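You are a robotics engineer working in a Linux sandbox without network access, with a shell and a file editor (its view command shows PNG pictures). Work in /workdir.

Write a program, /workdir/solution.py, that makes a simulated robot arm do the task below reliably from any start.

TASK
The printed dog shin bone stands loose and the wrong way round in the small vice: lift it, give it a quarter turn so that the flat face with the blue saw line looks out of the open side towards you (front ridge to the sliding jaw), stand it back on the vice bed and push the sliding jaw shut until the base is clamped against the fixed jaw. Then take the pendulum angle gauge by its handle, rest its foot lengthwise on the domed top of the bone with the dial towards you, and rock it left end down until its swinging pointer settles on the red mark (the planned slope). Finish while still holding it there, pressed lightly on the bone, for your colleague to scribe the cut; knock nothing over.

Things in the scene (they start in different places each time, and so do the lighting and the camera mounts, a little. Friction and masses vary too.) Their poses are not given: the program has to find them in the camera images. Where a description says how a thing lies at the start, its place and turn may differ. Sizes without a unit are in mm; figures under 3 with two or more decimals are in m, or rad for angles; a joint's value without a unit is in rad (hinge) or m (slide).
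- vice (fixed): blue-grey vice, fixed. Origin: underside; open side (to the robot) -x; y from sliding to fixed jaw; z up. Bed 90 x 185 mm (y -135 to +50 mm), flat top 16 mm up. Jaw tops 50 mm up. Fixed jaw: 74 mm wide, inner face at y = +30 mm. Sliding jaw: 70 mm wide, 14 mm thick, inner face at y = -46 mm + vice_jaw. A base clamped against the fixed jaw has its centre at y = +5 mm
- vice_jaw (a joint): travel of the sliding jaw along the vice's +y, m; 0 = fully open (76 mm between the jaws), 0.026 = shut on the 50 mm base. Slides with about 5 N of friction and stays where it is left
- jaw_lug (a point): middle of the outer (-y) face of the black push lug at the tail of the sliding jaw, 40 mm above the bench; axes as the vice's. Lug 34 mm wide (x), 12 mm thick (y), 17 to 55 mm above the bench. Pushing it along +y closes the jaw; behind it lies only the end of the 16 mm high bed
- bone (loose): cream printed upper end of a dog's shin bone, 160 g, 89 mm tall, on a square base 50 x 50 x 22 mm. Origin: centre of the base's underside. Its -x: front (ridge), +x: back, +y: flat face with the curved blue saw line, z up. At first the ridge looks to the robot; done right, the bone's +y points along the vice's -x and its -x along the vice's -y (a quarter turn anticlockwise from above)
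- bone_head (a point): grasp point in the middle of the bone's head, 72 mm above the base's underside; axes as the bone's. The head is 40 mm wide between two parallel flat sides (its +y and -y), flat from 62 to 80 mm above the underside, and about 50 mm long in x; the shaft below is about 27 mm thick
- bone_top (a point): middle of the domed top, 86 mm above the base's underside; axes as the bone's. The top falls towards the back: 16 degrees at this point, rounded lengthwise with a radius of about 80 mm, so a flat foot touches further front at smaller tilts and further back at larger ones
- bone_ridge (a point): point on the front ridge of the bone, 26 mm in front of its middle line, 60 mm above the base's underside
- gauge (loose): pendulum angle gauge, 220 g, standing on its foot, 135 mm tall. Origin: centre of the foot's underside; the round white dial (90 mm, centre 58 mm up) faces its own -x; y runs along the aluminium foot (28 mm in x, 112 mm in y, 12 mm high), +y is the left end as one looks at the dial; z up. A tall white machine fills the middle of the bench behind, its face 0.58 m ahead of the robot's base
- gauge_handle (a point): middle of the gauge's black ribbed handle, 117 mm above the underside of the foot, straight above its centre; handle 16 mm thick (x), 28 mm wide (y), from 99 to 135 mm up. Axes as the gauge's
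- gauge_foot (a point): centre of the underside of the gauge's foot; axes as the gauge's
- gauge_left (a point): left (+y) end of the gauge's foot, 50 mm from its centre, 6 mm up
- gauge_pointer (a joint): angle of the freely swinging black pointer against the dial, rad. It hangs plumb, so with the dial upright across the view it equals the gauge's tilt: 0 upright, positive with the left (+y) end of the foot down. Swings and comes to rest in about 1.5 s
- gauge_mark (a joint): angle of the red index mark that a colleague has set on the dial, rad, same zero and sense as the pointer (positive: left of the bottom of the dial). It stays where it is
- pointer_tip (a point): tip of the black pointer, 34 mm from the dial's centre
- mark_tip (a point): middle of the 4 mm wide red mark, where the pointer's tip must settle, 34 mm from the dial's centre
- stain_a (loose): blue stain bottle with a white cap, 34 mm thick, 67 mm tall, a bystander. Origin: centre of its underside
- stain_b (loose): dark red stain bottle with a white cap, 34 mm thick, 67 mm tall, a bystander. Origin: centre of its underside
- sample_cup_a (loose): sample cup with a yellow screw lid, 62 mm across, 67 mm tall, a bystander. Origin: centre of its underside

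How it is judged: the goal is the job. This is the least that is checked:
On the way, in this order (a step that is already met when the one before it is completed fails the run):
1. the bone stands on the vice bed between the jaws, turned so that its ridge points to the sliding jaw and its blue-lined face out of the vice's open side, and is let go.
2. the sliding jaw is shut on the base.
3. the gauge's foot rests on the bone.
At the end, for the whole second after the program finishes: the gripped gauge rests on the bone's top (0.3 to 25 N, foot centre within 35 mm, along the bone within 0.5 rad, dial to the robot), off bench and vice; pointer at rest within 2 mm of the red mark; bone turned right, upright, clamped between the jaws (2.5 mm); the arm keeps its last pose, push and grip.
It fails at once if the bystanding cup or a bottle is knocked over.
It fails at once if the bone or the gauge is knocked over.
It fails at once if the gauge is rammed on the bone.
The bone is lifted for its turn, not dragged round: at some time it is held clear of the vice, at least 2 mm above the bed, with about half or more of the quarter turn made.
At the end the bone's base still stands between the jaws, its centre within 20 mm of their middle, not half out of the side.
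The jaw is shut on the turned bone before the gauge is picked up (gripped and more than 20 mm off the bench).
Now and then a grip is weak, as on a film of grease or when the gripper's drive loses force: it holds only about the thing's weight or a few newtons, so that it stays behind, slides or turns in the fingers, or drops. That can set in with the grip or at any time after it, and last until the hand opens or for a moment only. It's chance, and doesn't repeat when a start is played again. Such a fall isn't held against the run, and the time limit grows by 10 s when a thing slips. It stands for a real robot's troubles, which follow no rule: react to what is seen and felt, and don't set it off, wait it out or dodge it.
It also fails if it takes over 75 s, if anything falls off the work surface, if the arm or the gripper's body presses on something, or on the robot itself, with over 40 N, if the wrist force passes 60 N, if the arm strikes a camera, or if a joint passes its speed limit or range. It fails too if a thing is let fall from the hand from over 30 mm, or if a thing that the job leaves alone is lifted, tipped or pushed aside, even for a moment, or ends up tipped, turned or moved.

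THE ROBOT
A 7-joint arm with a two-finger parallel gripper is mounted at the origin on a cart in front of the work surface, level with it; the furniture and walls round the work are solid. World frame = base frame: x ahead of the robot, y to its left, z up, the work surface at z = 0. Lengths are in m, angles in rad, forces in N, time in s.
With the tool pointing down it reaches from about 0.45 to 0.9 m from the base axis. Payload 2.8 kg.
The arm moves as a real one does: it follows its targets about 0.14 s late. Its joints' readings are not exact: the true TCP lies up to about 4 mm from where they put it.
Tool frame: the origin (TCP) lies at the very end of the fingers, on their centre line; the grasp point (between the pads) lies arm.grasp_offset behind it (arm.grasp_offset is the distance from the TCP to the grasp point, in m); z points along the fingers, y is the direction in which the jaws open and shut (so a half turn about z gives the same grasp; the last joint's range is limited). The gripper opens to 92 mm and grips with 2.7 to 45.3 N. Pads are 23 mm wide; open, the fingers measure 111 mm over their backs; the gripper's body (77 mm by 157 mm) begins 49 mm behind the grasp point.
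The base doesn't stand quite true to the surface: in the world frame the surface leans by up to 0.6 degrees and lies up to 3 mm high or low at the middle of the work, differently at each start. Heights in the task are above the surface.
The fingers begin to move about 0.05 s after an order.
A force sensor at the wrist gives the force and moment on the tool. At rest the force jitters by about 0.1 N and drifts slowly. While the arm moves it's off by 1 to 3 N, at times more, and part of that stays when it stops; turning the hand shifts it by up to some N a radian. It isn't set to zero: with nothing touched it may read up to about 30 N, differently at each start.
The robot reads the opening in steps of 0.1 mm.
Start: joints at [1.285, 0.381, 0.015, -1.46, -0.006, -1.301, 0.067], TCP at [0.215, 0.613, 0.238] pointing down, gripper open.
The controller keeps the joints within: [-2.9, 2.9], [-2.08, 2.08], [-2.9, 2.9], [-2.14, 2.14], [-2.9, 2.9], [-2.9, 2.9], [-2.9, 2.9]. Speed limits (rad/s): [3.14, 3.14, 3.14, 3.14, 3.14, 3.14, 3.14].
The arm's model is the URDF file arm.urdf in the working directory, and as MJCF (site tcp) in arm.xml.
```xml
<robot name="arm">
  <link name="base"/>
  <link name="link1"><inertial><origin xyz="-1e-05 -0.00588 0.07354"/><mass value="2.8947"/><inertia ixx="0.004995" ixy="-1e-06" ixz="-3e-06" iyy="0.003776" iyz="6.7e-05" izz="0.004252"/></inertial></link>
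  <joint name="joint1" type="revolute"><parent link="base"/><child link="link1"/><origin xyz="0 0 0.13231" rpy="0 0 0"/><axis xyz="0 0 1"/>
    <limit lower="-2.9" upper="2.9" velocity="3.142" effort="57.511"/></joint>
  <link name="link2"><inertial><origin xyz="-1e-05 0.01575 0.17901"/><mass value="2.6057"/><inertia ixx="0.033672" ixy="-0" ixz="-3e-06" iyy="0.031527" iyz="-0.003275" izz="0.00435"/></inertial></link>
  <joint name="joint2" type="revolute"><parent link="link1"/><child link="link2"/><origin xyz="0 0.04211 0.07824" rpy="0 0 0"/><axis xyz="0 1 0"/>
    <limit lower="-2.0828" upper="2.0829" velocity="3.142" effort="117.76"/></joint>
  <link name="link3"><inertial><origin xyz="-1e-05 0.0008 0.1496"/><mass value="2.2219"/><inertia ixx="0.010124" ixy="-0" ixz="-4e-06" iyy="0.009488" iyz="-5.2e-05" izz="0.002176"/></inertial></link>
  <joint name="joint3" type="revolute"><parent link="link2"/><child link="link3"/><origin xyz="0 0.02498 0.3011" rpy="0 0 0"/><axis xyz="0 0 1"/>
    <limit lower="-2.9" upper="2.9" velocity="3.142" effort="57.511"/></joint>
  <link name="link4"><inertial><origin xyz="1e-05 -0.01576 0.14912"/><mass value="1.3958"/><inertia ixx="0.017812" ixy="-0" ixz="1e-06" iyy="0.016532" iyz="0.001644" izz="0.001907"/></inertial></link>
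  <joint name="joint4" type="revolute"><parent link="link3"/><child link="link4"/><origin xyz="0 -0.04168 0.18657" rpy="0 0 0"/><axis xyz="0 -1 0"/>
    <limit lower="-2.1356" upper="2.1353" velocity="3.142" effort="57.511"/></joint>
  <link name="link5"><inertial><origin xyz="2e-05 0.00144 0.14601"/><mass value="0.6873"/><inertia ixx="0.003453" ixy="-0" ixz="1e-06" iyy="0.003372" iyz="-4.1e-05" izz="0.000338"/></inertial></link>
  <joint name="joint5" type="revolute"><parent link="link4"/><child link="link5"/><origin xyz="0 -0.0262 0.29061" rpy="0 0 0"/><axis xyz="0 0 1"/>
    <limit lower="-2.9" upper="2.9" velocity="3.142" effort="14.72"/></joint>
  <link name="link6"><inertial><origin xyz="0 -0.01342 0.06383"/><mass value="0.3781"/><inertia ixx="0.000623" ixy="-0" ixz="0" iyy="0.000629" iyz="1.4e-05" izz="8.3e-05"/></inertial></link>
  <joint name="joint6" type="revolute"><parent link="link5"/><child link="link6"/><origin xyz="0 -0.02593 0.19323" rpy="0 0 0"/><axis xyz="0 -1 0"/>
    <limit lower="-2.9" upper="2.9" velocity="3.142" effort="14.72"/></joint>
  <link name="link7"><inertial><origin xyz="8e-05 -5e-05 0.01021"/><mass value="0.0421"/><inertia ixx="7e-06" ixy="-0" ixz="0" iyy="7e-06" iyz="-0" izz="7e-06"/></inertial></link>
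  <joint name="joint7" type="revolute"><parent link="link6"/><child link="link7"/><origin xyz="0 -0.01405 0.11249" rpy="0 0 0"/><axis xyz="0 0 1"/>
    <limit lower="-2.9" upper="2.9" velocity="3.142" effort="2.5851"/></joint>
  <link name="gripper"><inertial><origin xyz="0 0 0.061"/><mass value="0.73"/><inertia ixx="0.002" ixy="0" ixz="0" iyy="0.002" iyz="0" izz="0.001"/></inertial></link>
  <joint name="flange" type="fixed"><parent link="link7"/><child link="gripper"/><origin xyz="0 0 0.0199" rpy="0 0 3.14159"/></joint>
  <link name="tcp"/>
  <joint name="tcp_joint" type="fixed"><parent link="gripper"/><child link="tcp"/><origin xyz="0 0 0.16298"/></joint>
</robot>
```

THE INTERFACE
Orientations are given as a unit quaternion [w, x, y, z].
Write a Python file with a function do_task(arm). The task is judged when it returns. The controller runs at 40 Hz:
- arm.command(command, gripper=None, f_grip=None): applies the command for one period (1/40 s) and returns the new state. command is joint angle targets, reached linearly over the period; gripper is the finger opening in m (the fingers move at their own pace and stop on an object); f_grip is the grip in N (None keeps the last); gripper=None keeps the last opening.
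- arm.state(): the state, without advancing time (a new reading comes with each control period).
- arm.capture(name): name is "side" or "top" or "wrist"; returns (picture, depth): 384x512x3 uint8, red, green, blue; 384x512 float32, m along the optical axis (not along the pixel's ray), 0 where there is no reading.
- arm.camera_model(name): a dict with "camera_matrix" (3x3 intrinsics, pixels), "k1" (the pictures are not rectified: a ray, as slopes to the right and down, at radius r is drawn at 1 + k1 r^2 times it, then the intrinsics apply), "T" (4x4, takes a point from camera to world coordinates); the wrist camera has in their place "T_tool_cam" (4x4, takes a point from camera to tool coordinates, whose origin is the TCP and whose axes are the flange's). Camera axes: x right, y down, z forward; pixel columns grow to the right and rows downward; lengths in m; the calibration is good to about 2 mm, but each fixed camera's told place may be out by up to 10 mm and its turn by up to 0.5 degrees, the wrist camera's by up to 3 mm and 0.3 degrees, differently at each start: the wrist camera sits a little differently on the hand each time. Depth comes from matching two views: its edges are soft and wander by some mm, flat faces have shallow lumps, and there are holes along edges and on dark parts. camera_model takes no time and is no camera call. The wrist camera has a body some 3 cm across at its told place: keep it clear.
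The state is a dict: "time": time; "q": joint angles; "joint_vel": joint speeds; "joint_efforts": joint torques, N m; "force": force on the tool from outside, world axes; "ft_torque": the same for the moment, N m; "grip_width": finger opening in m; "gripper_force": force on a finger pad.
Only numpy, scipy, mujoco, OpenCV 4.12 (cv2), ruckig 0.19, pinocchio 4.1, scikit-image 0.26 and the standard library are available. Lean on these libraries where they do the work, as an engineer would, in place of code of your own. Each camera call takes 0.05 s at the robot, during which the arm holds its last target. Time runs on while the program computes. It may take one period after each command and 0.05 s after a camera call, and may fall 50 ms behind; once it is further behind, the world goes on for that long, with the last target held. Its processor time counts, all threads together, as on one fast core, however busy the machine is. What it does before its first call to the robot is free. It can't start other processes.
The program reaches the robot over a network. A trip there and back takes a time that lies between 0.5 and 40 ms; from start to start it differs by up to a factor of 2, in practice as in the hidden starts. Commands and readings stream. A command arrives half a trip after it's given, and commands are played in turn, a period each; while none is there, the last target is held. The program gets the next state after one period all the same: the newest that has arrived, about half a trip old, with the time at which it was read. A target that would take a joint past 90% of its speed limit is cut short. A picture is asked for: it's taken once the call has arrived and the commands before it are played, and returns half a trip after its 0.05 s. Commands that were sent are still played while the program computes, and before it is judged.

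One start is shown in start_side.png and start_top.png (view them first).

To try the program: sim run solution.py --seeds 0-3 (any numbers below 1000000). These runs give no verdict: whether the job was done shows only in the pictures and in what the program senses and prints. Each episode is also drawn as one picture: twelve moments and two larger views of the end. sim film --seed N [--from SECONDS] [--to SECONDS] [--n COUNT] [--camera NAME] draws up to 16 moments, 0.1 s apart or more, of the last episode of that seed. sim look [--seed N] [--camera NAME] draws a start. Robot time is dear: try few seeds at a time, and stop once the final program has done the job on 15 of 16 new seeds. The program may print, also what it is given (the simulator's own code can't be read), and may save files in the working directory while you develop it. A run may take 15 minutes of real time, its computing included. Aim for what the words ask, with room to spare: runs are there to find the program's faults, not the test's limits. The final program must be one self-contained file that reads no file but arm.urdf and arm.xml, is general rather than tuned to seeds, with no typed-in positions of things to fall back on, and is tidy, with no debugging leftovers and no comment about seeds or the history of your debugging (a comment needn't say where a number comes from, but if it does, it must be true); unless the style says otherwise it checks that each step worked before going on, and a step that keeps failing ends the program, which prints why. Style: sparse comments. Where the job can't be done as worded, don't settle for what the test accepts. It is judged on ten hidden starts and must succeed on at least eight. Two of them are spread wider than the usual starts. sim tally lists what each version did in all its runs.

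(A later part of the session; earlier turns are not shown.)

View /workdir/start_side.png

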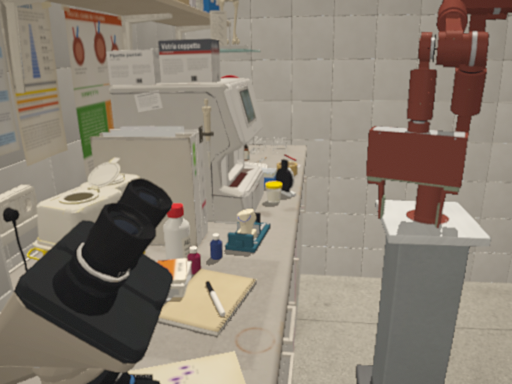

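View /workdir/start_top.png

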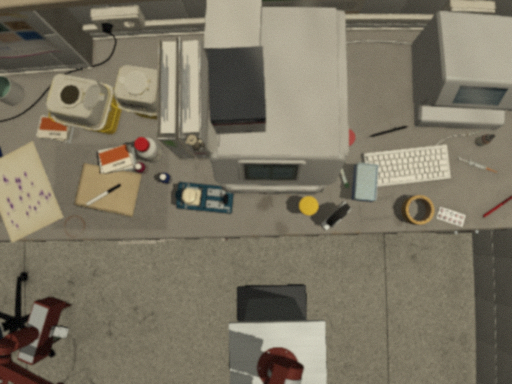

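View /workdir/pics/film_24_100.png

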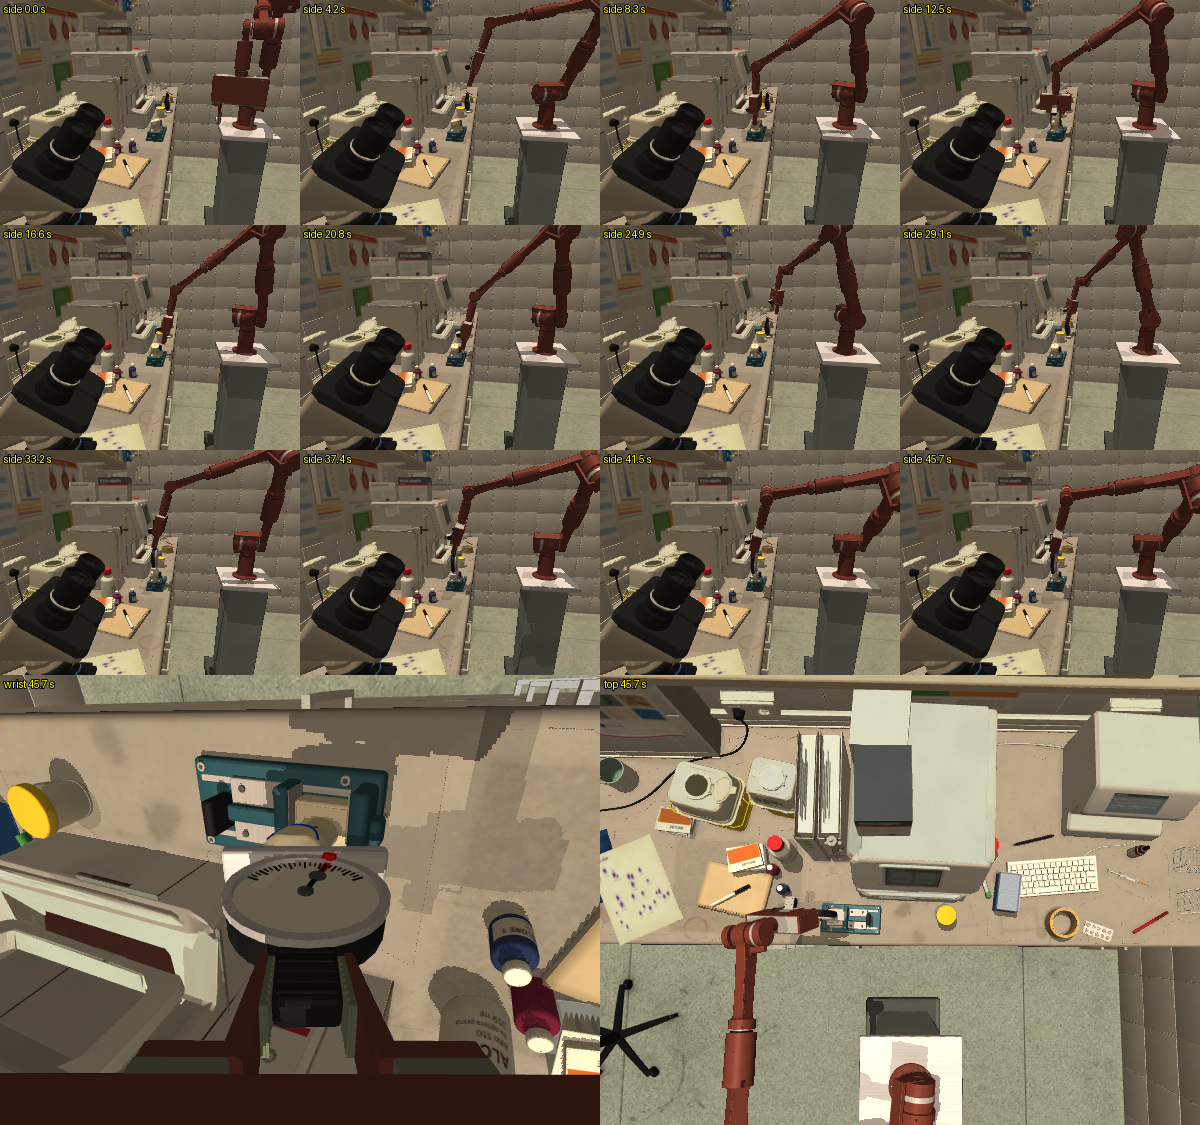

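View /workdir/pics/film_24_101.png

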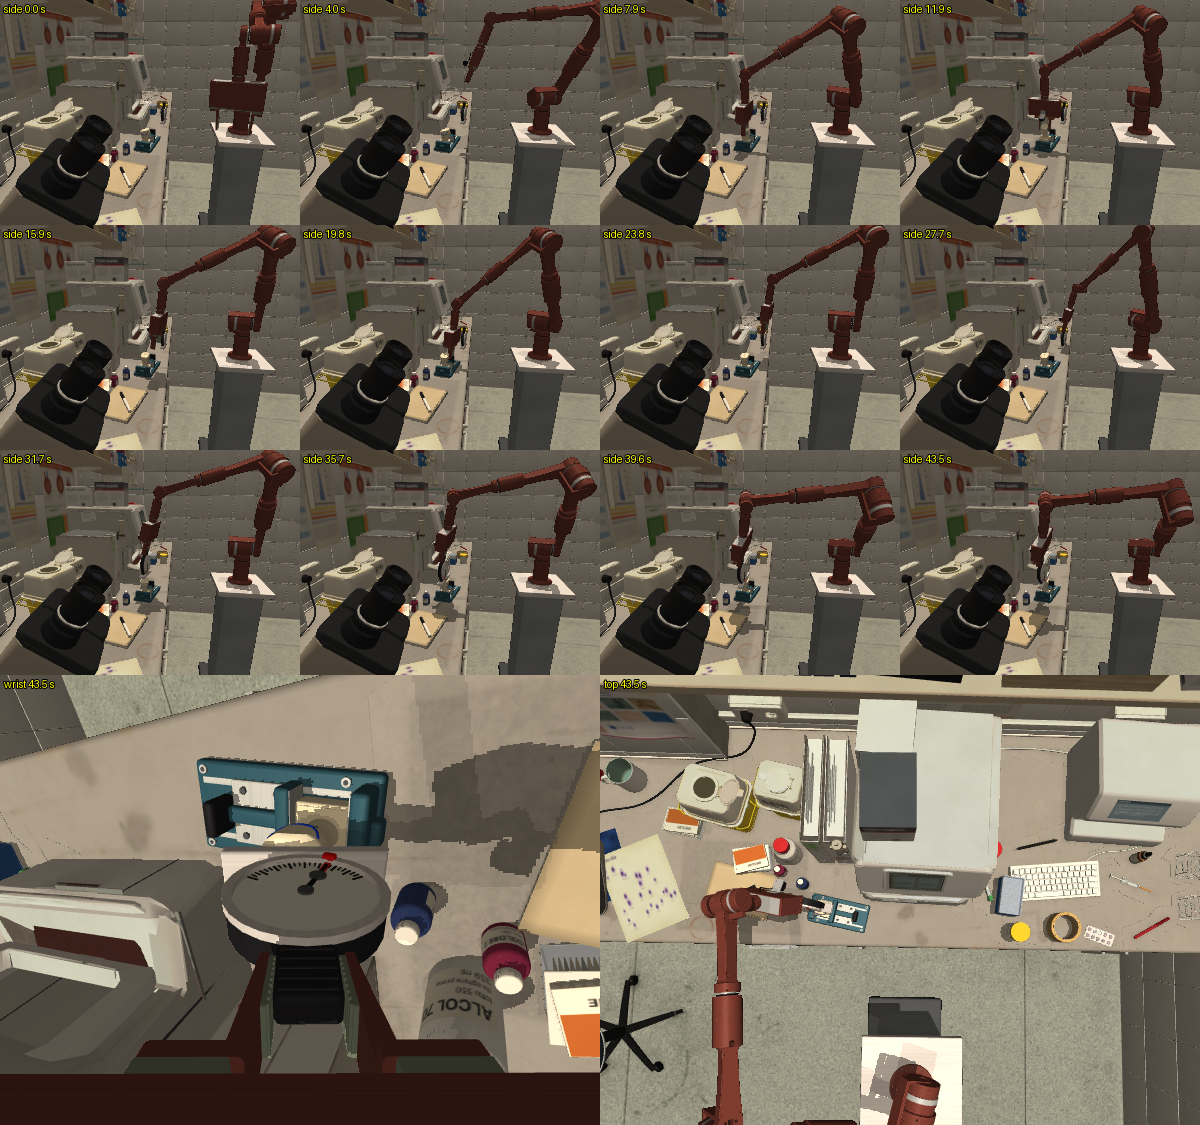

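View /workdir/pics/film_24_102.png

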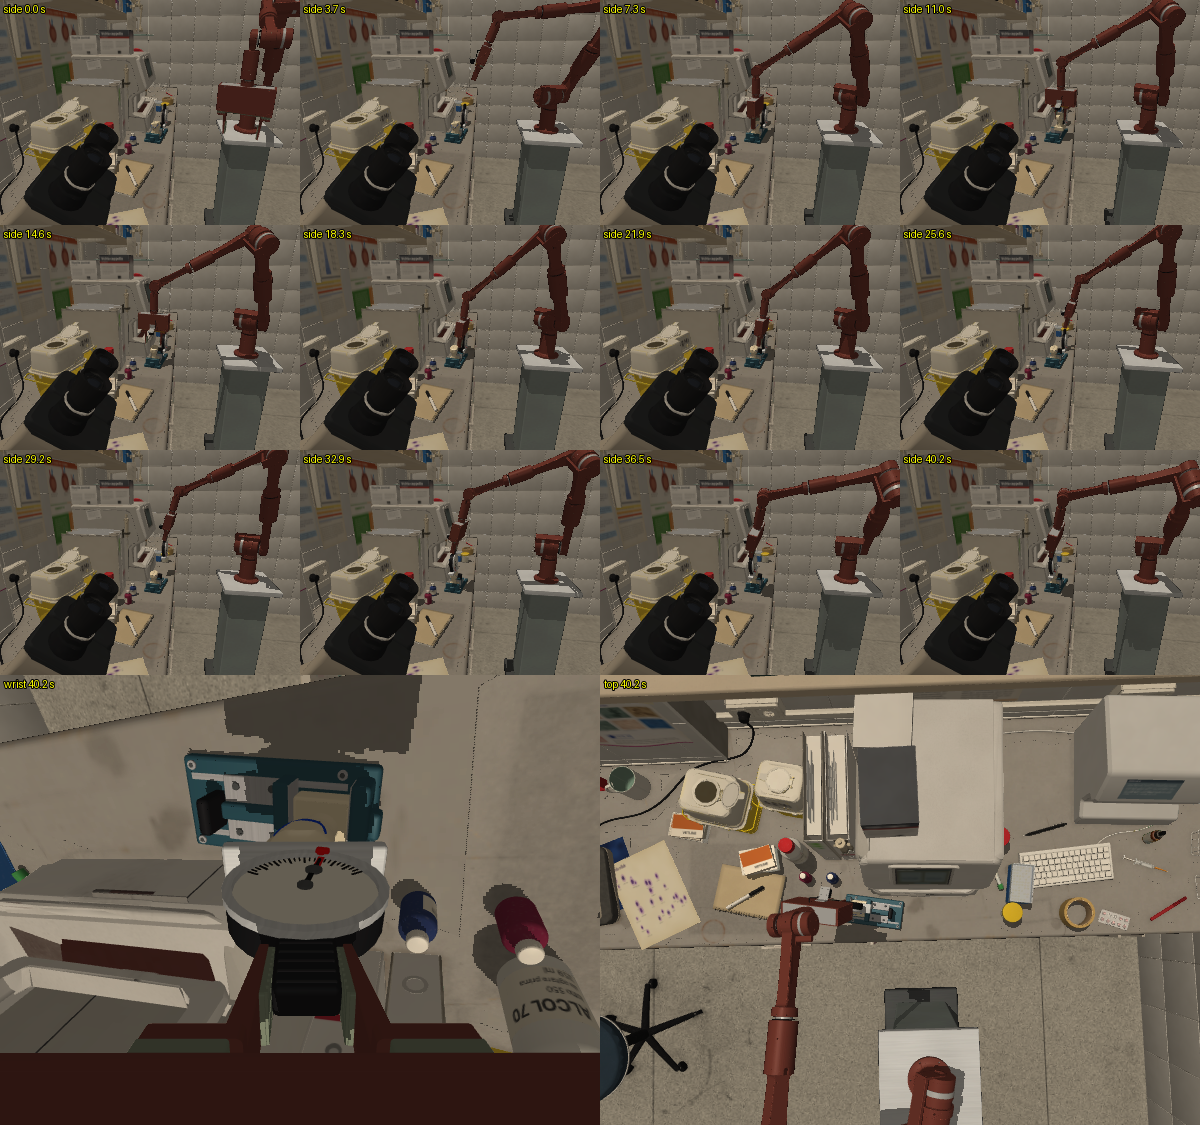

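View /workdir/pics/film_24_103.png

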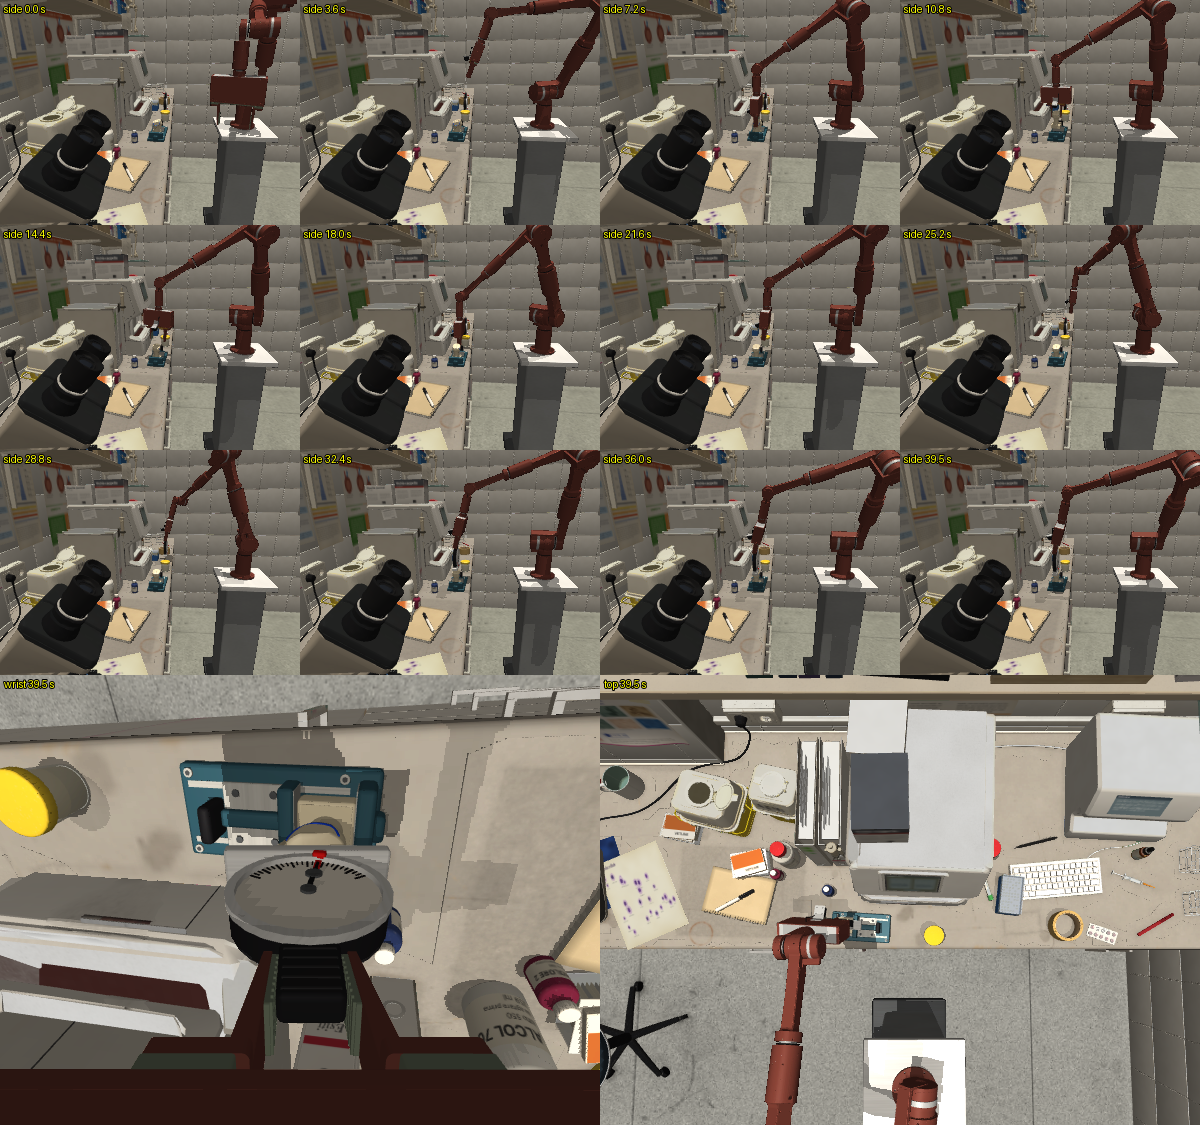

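```bash
cd /workdir && sim run solution.py --seeds 104-109
```

```text
seed 104: ran (41.78 s, 0.9 s of it while the program computed)
  peaks (forces smoothed over 0.04 s; joint_speed as a share of its limit): {'wrist_N': 26.91, 'joint_speed': 0.81}
  printed:
    Done: jaw shut by 26.8 mm, pointer 0.3 mm from the mark, gauge pressed on the bone with 5.4 N.
seed 105: ran (49.37 s, 0.74 s of it while the program computed)
  peaks (forces smoothed over 0.04 s; joint_speed as a share of its limit): {'wrist_N': 21.13, 'joint_speed': 0.81}
  printed:
    36.0 s: the gauge slid in the fingers; gripping it again
    Done: jaw shut by 26.0 mm, pointer 0.3 mm from the mark, gauge pressed on the bone with 5.6 N.
seed 106: ran (44.05 s, 1.1 s of it while the program computed)
  peaks (forces smoothed over 0.04 s; joint_speed as a share of its limit): {'wrist_N': 21.14, 'joint_speed': 0.83}
  printed:
    Done: jaw shut by 28.8 mm, pointer 0.5 mm from the mark, gauge pressed on the bone with 5.4 N.
seed 107: ran (44.1 s, 0.82 s of it while the program computed)
  peaks (forces smoothed over 0.04 s; joint_speed as a share of its limit): {'wrist_N': 26.06, 'joint_speed': 0.81}
  printed:
    Done: jaw shut by 25.9 mm, pointer 0.2 mm from the mark, gauge pressed on the bone with 7.9 N.
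seed 108: ran (41.59 s, 1.35 s of it while the program computed)
  peaks (forces smoothed over 0.04 s; joint_speed as a share of its limit): {'wrist_N': 22.44, 'joint_speed': 0.82}
  printed:
    Done: jaw shut by 26.1 mm, pointer 0.0 mm from the mark, gauge pressed on the bone with 4.6 N.
seed 109: ran (45.32 s, 0.92 s of it while the program computed)
  peaks (forces smoothed over 0.04 s; joint_speed as a share of its limit): {'wrist_N': 30.31, 'joint_speed': 0.8}
  printed:
    Done: jaw shut by 26.2 mm, pointer 0.2 mm from the mark, gauge pressed on the bone with 4.8 N.
seed 104 drawn, picture: /workdir/pics/film_30_104.png
seed 105 drawn, picture: /workdir/pics/film_30_105.png
seed 106 drawn, picture: /workdir/pics/film_30_106.png
seed 107 drawn, picture: /workdir/pics/film_30_107.png
seed 108 drawn, picture: /workdir/pics/film_30_108.png
seed 109 drawn, picture: /workdir/pics/film_30_109.png
6 run
```

View /workdir/pics/film_30_106.png

View /workdir/pics/film_30_105.png

```bash
cd /workdir && cat > ends.py <<'EOF'
import sys,cv2,numpy as np
rows=[cv2.imread(f)[675:] for f in sys.argv[1:]]
cv2.imwrite('ends.png',np.vstack(rows))
EOF
python3 ends.py pics/film_30_104.png pics/film_30_107.png pics/film_30_108.png pics/film_30_109.png
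```

View /workdir/ends.png

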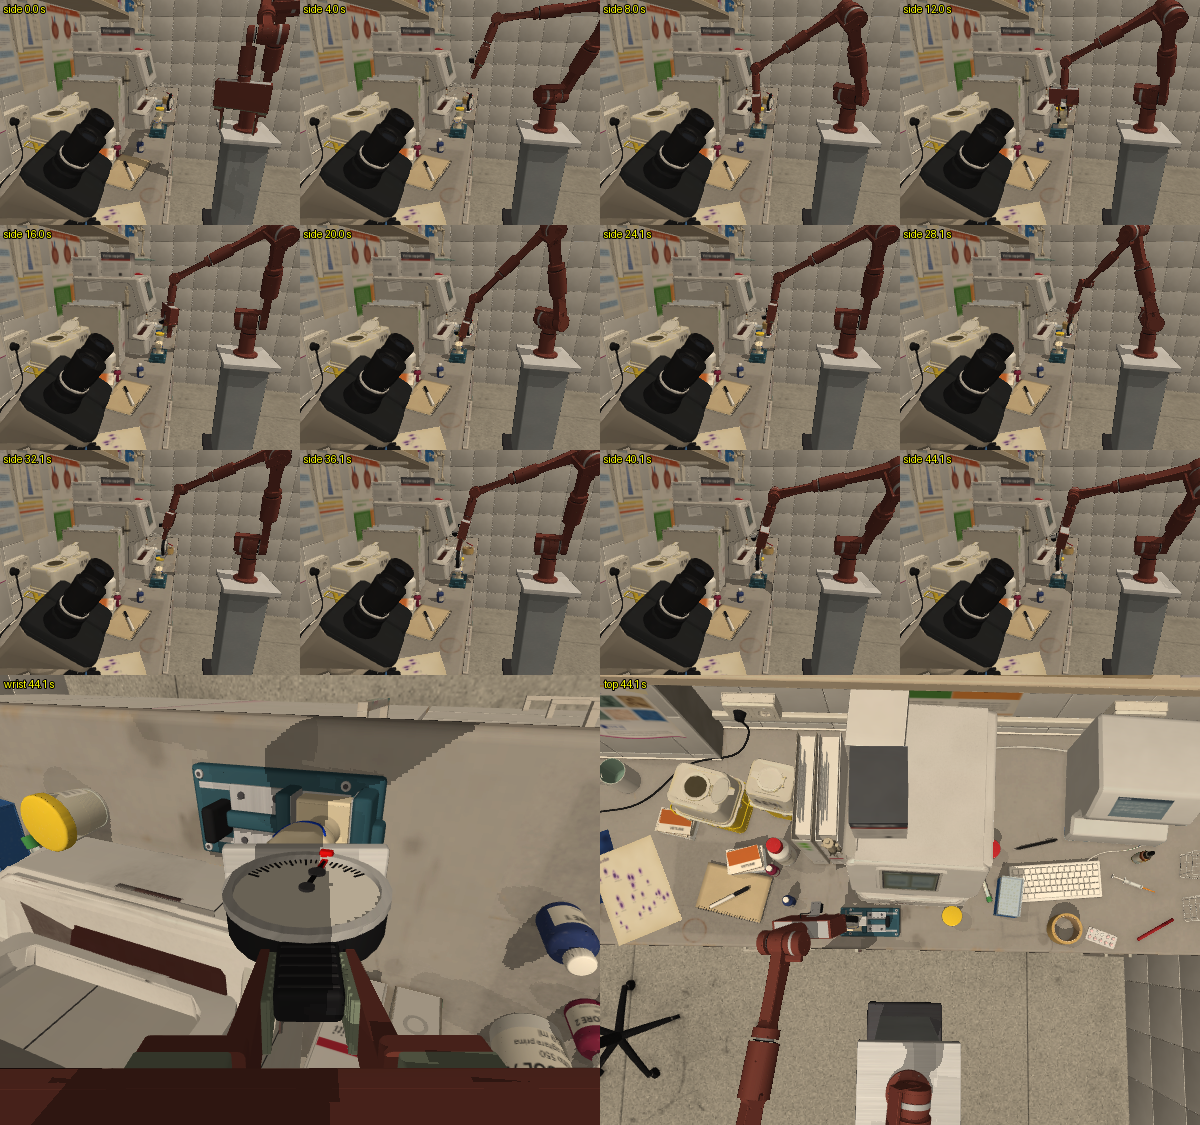

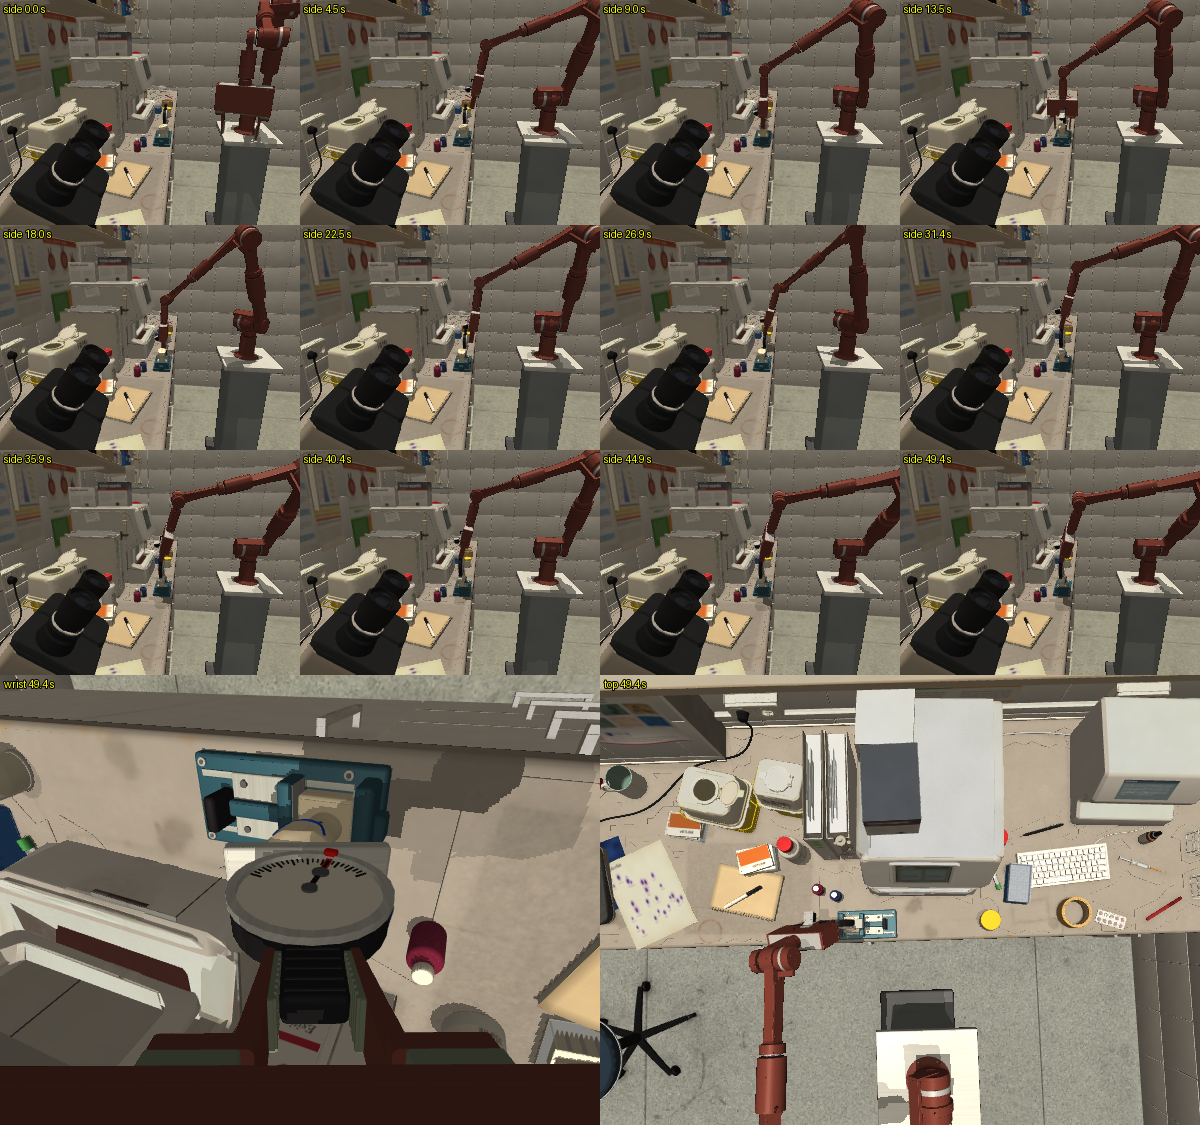

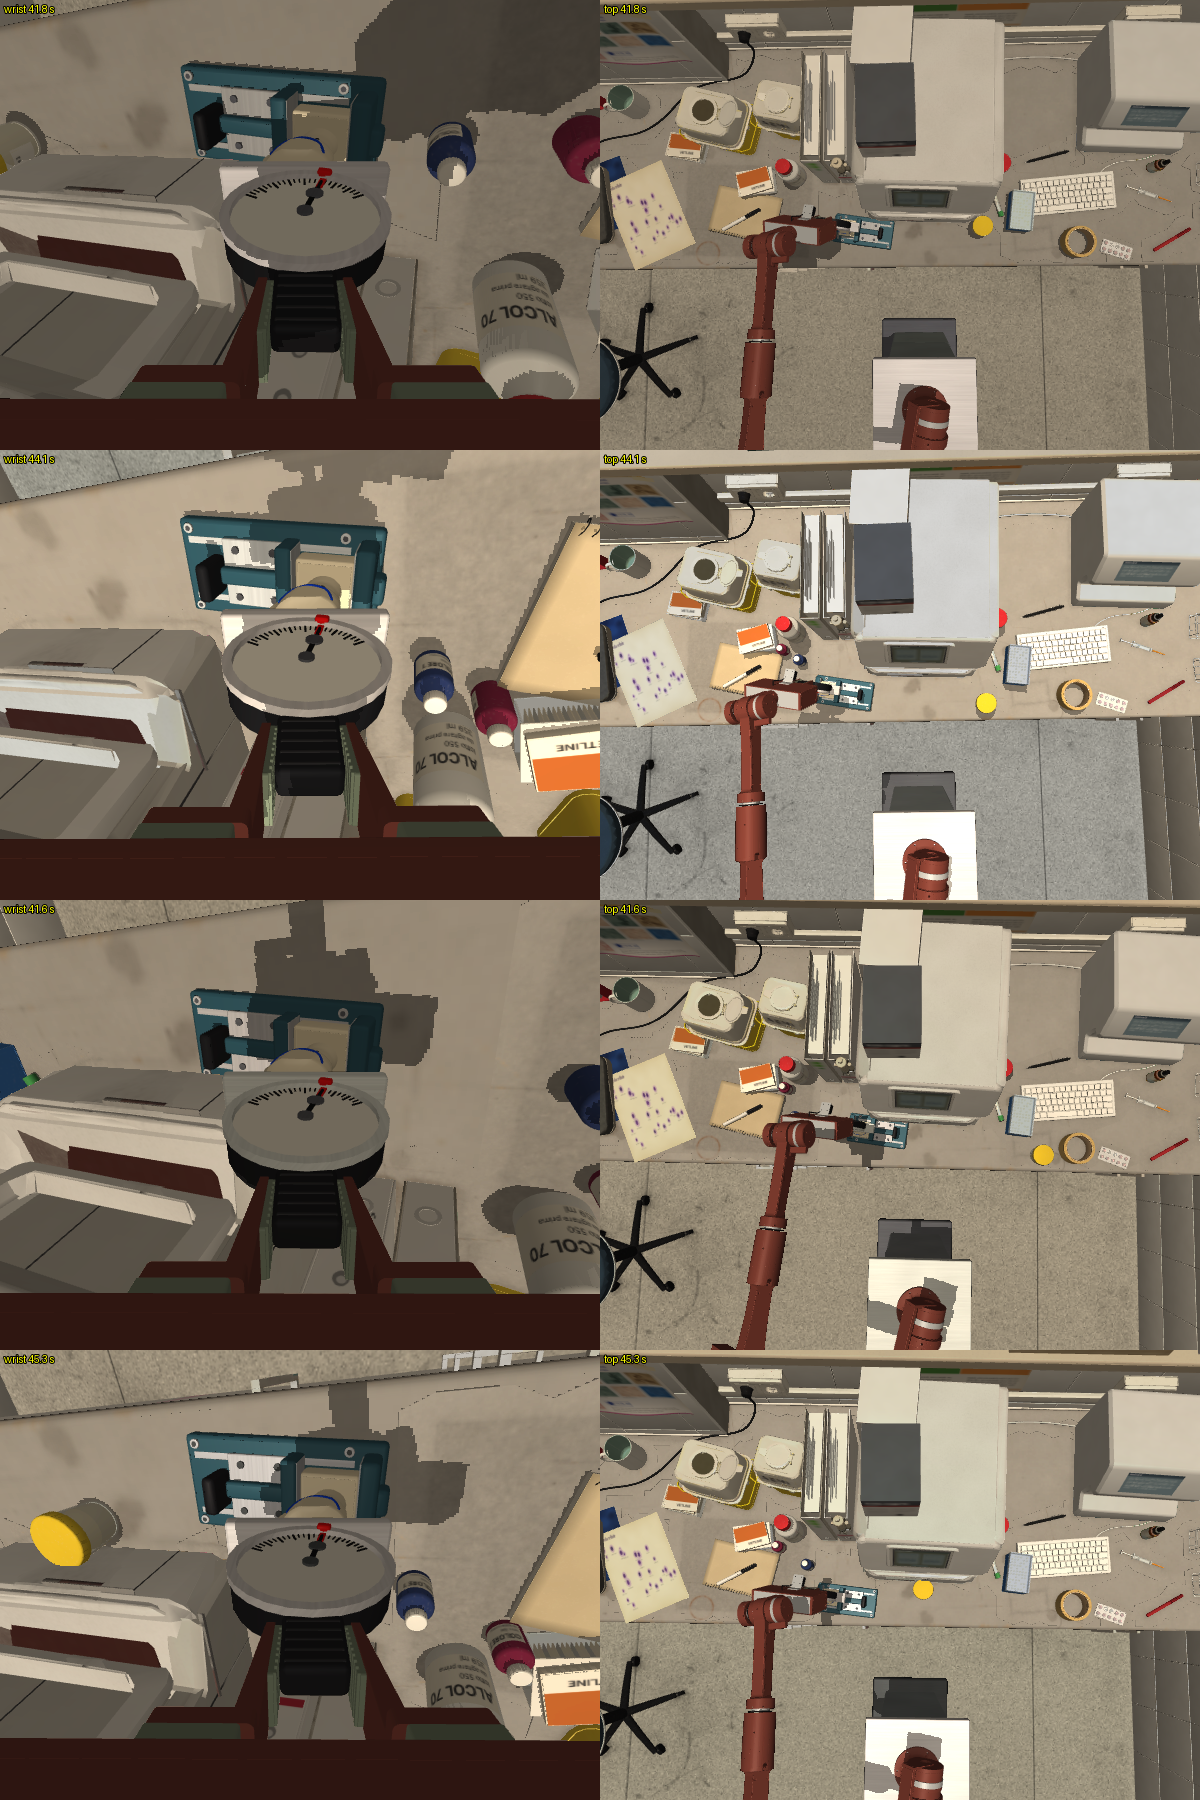

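```bash
cd /workdir && sim film --seed 106 --from 22 --to 25 --n 6 --camera wrist; sim film --seed 105 --from 33 --to 44 --n 16 --camera wrist
```

```text
picture: /workdir/pics/part_3_106.png
picture: /workdir/pics/part_4_105.png
```

View /workdir/pics/part_3_106.png

View /workdir/pics/part_4_105.png

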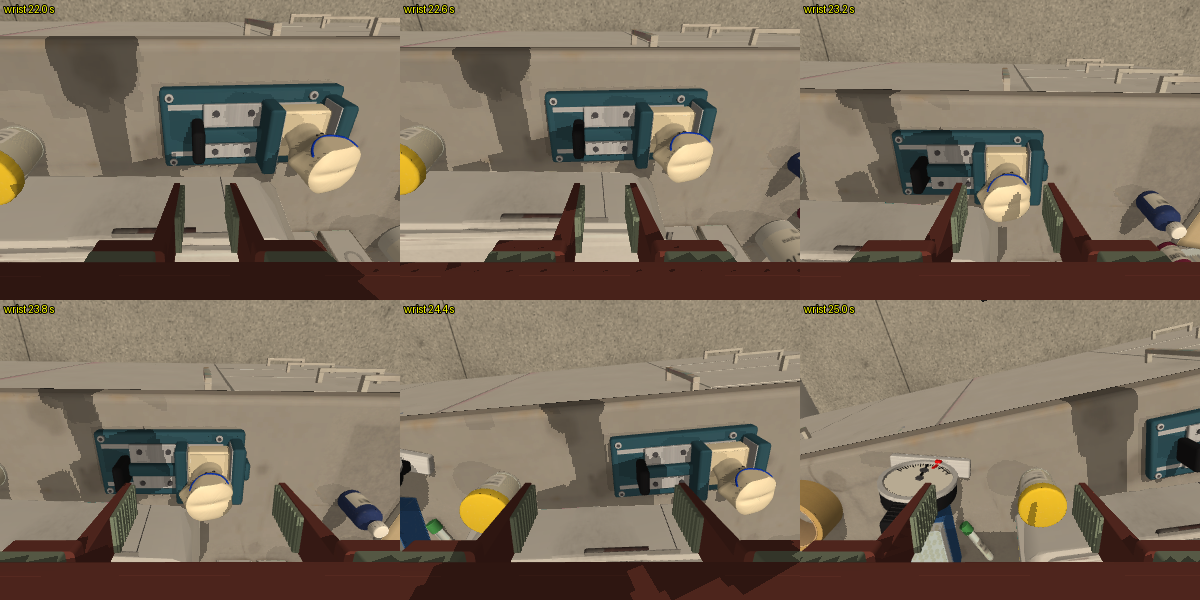

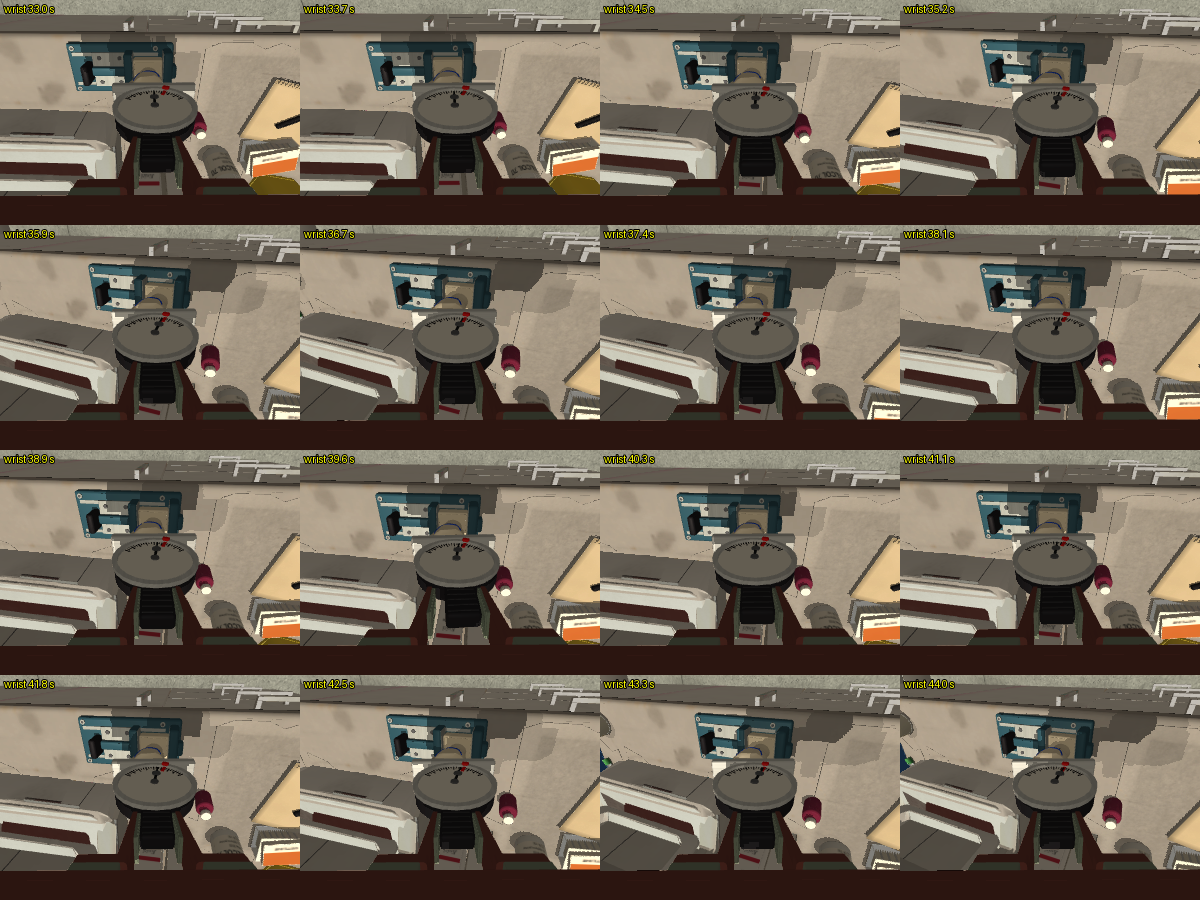

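```bash
cd /workdir && sim run solution.py --seeds 110-115
```

```text
seed 110: ran (42.68 s, 0.94 s of it while the program computed)
  peaks (forces smoothed over 0.04 s; joint_speed as a share of its limit): {'wrist_N': 22.74, 'joint_speed': 0.81}
  printed:
    Done: jaw shut by 25.8 mm, pointer 0.2 mm from the mark, gauge pressed on the bone with 5.4 N.
seed 111: ran (43.62 s, 0.95 s of it while the program computed)
  peaks (forces smoothed over 0.04 s; joint_speed as a share of its limit): {'wrist_N': 23.82, 'joint_speed': 0.82}
  printed:
    Done: jaw shut by 27.3 mm, pointer 0.1 mm from the mark, gauge pressed on the bone with 5.5 N.
seed 112: ran (44.86 s, 0.88 s of it while the program computed)
  peaks (forces smoothed over 0.04 s; joint_speed as a share of its limit): {'wrist_N': 22.77, 'joint_speed': 0.8}
  printed:
    Done: jaw shut by 26.0 mm, pointer 0.0 mm from the mark, gauge pressed on the bone with 5.7 N.
seed 113: ran (39.68 s, 1.17 s of it while the program computed)
  peaks (forces smoothed over 0.04 s; joint_speed as a share of its limit): {'wrist_N': 23.0, 'joint_speed': 0.81}
  printed:
    Done: jaw shut by 26.0 mm, pointer 0.3 mm from the mark, gauge pressed on the bone with 5.8 N.
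seed 114: ran (41.64 s, 0.89 s of it while the program computed)
  peaks (forces smoothed over 0.04 s; joint_speed as a share of its limit): {'wrist_N': 20.91, 'joint_speed': 0.82}
  printed:
    Done: jaw shut by 25.8 mm, pointer 0.2 mm from the mark, gauge pressed on the bone with 5.4 N.
seed 115: ran (47.8 s, 1.51 s of it while the program computed)
  peaks (forces smoothed over 0.04 s; joint_speed as a share of its limit): {'wrist_N': 23.72, 'joint_speed': 0.82}
  printed:
    8.3 s, turning the bone: the grip is weak
    Done: jaw shut by 26.0 mm, pointer 0.0 mm from the mark, gauge pressed on the bone with 5.3 N.
seed 110 drawn, picture: /workdir/pics/film_36_110.png
seed 111 drawn, picture: /workdir/pics/film_36_111.png
seed 112 drawn, picture: /workdir/pics/film_36_112.png
seed 113 drawn, picture: /workdir/pics/film_36_113.png
seed 114 drawn, picture: /workdir/pics/film_36_114.png
seed 115 drawn, picture: /workdir/pics/film_36_115.png
6 run
```

```bash
cd /workdir && python3 ends.py pics/film_36_11[012].png && mv ends.png ends_a.png && python3 ends.py pics/film_36_11[345].png && sim tally && python3 - <<'EOF'
import ast,re
s=open('solution.py').read();t=ast.parse(s)
names=[n.name for n in ast.walk(t) if isinstance(n,(ast.FunctionDef,ast.ClassDef))]+[a.asname or a.name for n in ast.walk(t) if isinstance(n,(ast.Import,ast.ImportFrom)) for a in n.names]+[x.id for n in t.body if isinstance(n,ast.Assign) for x in n.targets]
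print("used once:",[n for n in names if len(re.findall(r'\b'+n+r'\b',s))<2])
EOF
grep -n "#" solution.py; grep -n "open(\"\|from_xml" solution.py
```

View /workdir/ends_a.png

View /workdir/ends.png

```text
version 1, probe.py: 2 runs, on seeds 0-1; peak wrist force 0 N, highest fall 0 mm
version 2, probe2.py: 1 runs, on seeds 0; peak wrist force 2 N, highest fall 0 mm
version 3, probe3.py: 1 runs, on seeds 2; peak wrist force 2 N, highest fall 0 mm
version 4, dev.py: 6 runs, on seeds 0,2,9,38; peak wrist force 26 N, highest fall 1 mm
version 5, dev.py: 4 runs, on seeds 9,20,23,32; peak wrist force 30 N, highest fall 0 mm
version 6, dev.py: 1 runs, on seeds 9; peak wrist force 23 N, highest fall 0 mm
version 7, f1.py: 1 runs, on seeds 3; peak wrist force 22 N, highest fall 0 mm
version 8, f2.py: 1 runs, on seeds 5; peak wrist force 25 N, highest fall 21 mm
version 9, f1.py: 2 runs, on seeds 7; peak wrist force 25 N, highest fall 7 mm
version 10, f2.py: 1 runs, on seeds 11; peak wrist force 26 N, highest fall 10 mm
version 11, solution.py as it stands: 16 runs, on seeds 100-115; peak wrist force 30 N, highest fall 0 mm
used once: ['do_task']
17:GRIP = 40.0                 # N
18:PRESS = 6.0                 # N, of the gauge on the bone
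23:ROOM = 10.0                 # mm wanted between the hand and its surroundings
26:LUG_FACE = -0.131           # vice y of the lug's outer face with the jaw fully open
27:FACING = 0.0012             # apparent thickness of a jaw's steel facing
33:# The wrist works flipped over, so the camera rides on the robot's side of the hand and faces the
34:# dial. Joint 5 keeps its value from this posture, which also settles the arm's redundancy.
50:# ---------------------------------------------------------------- poses and kinematics
153:# ---------------------------------------------------------------- shapes
198:# The hand without its fingers: body, rear bracket, camera, wrist tube and wrist housing.
227:# ---------------------------------------------------------------- seeing
471:# ---------------------------------------------------------------- the arm
617:# ---------------------------------------------------------------- the job
627:        self.held = None            # pose of the gripped thing in the tool frame
628:        self.grasp = None           # planned pose of the tool in the gripped thing's frame
650:    # Keeping clear
708:    # Finding things
734:    # Handling
794:    # The bone
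844:    # The vice
876:    # The gauge
959:            # The servos integrate, so the force holds when the target is where the hand already is.
38:MODEL = mujoco.MjModel.from_xml_path("arm.xml")
```

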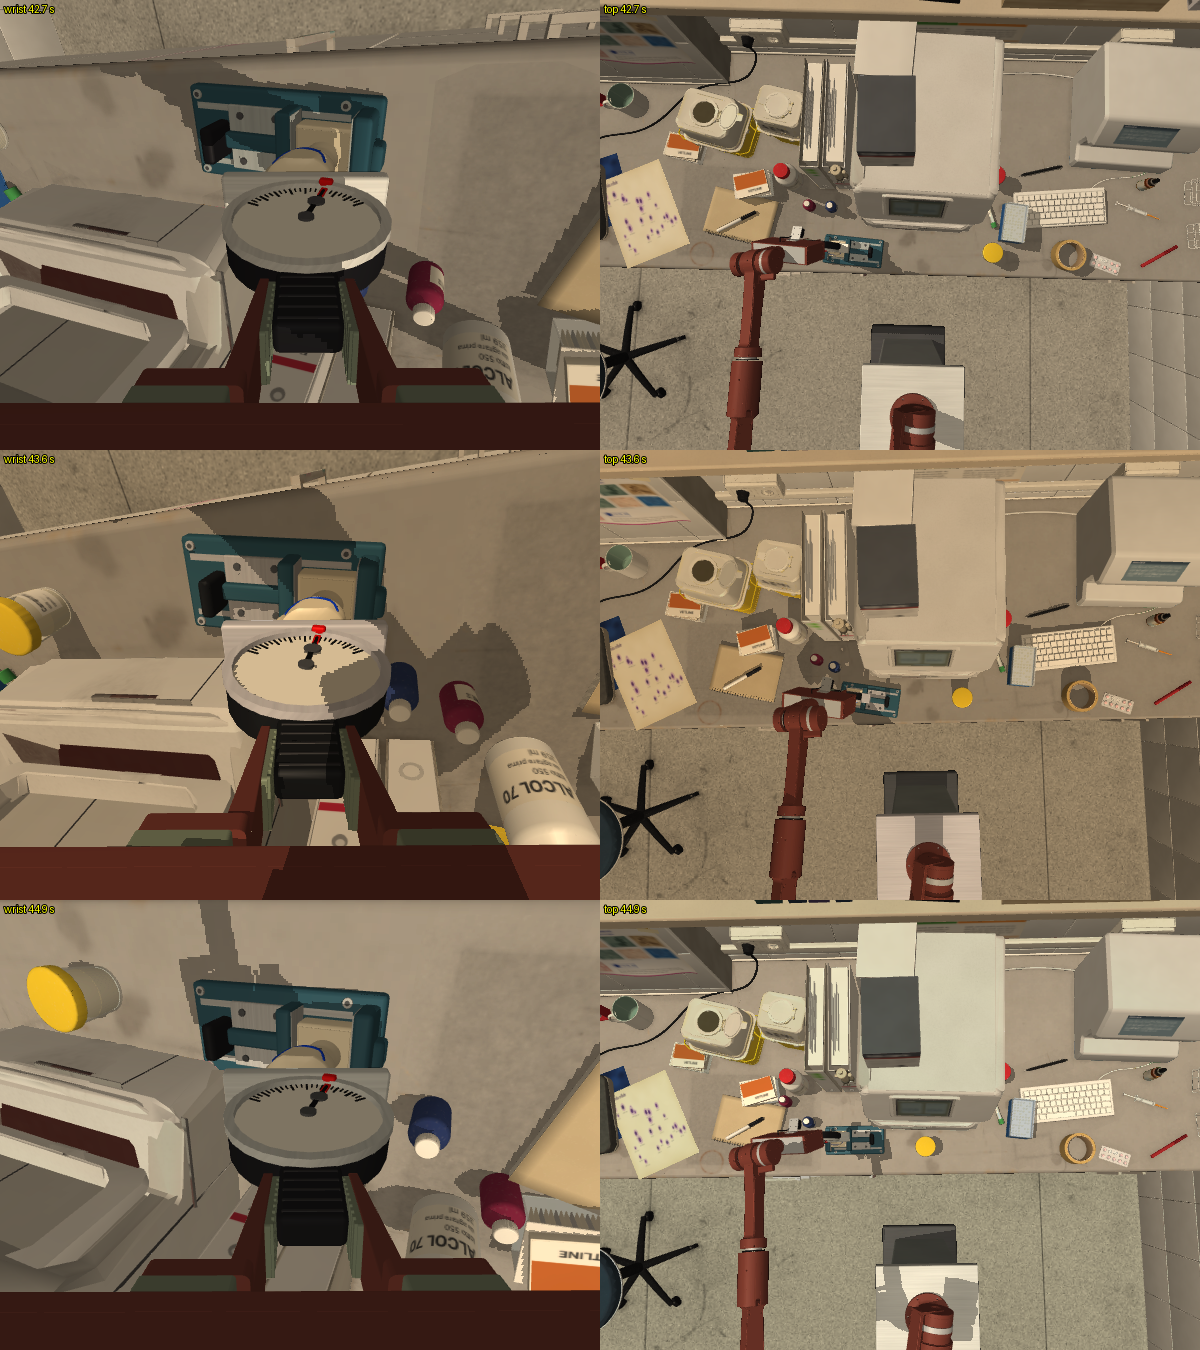

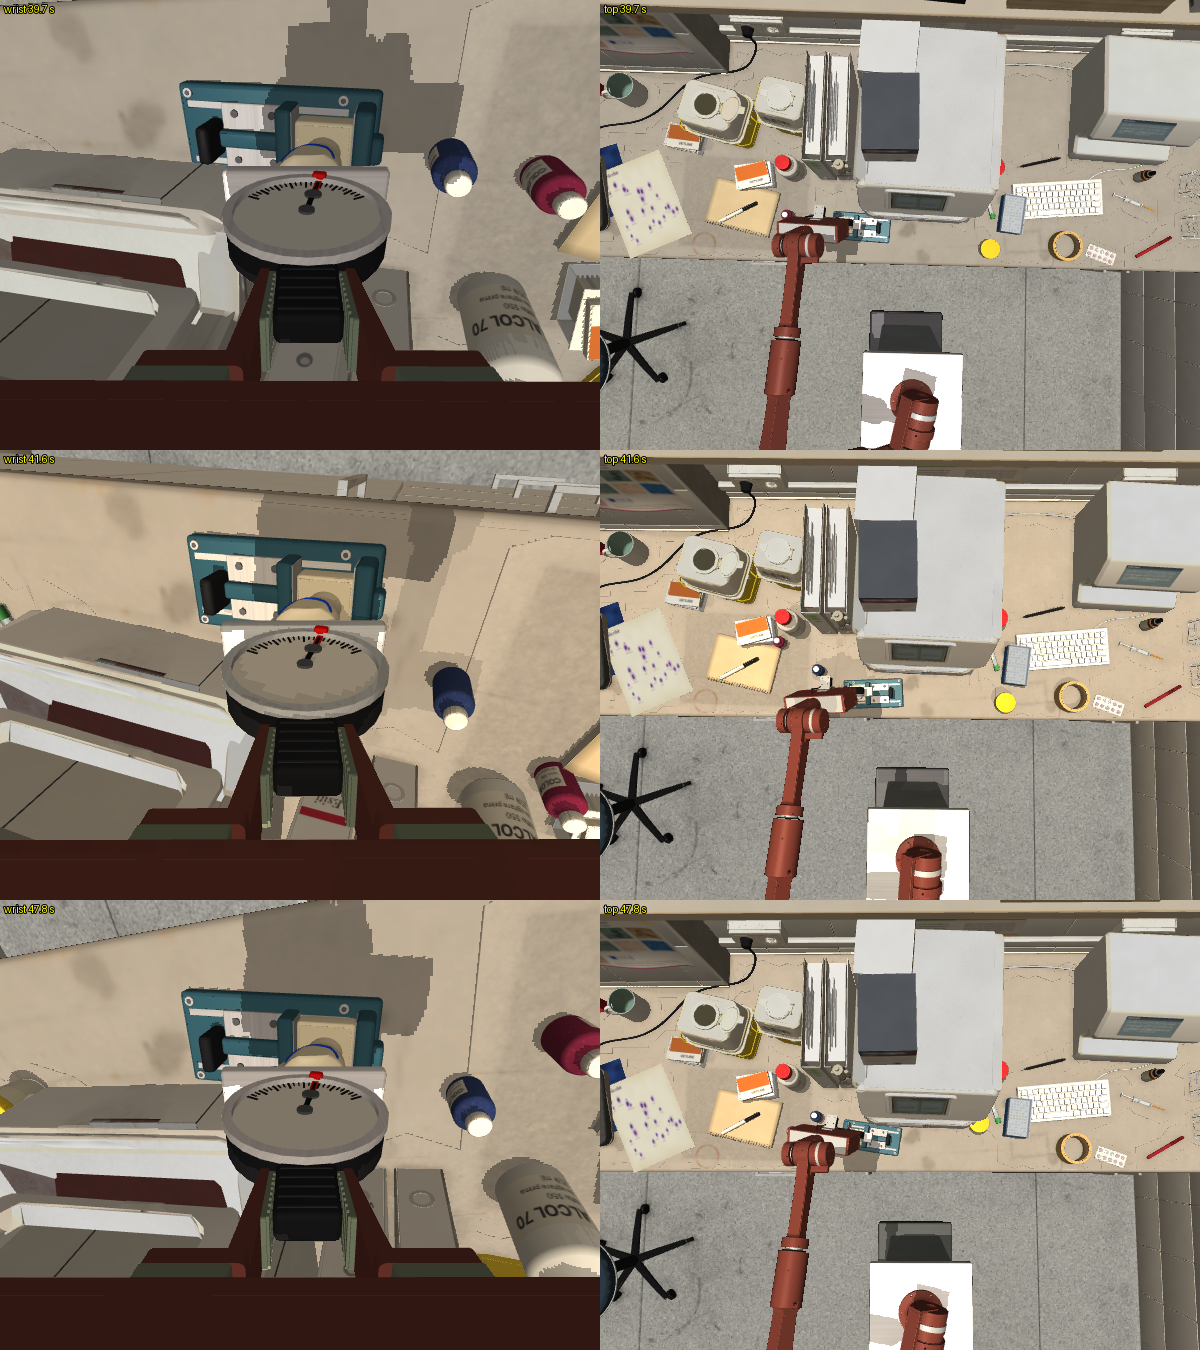

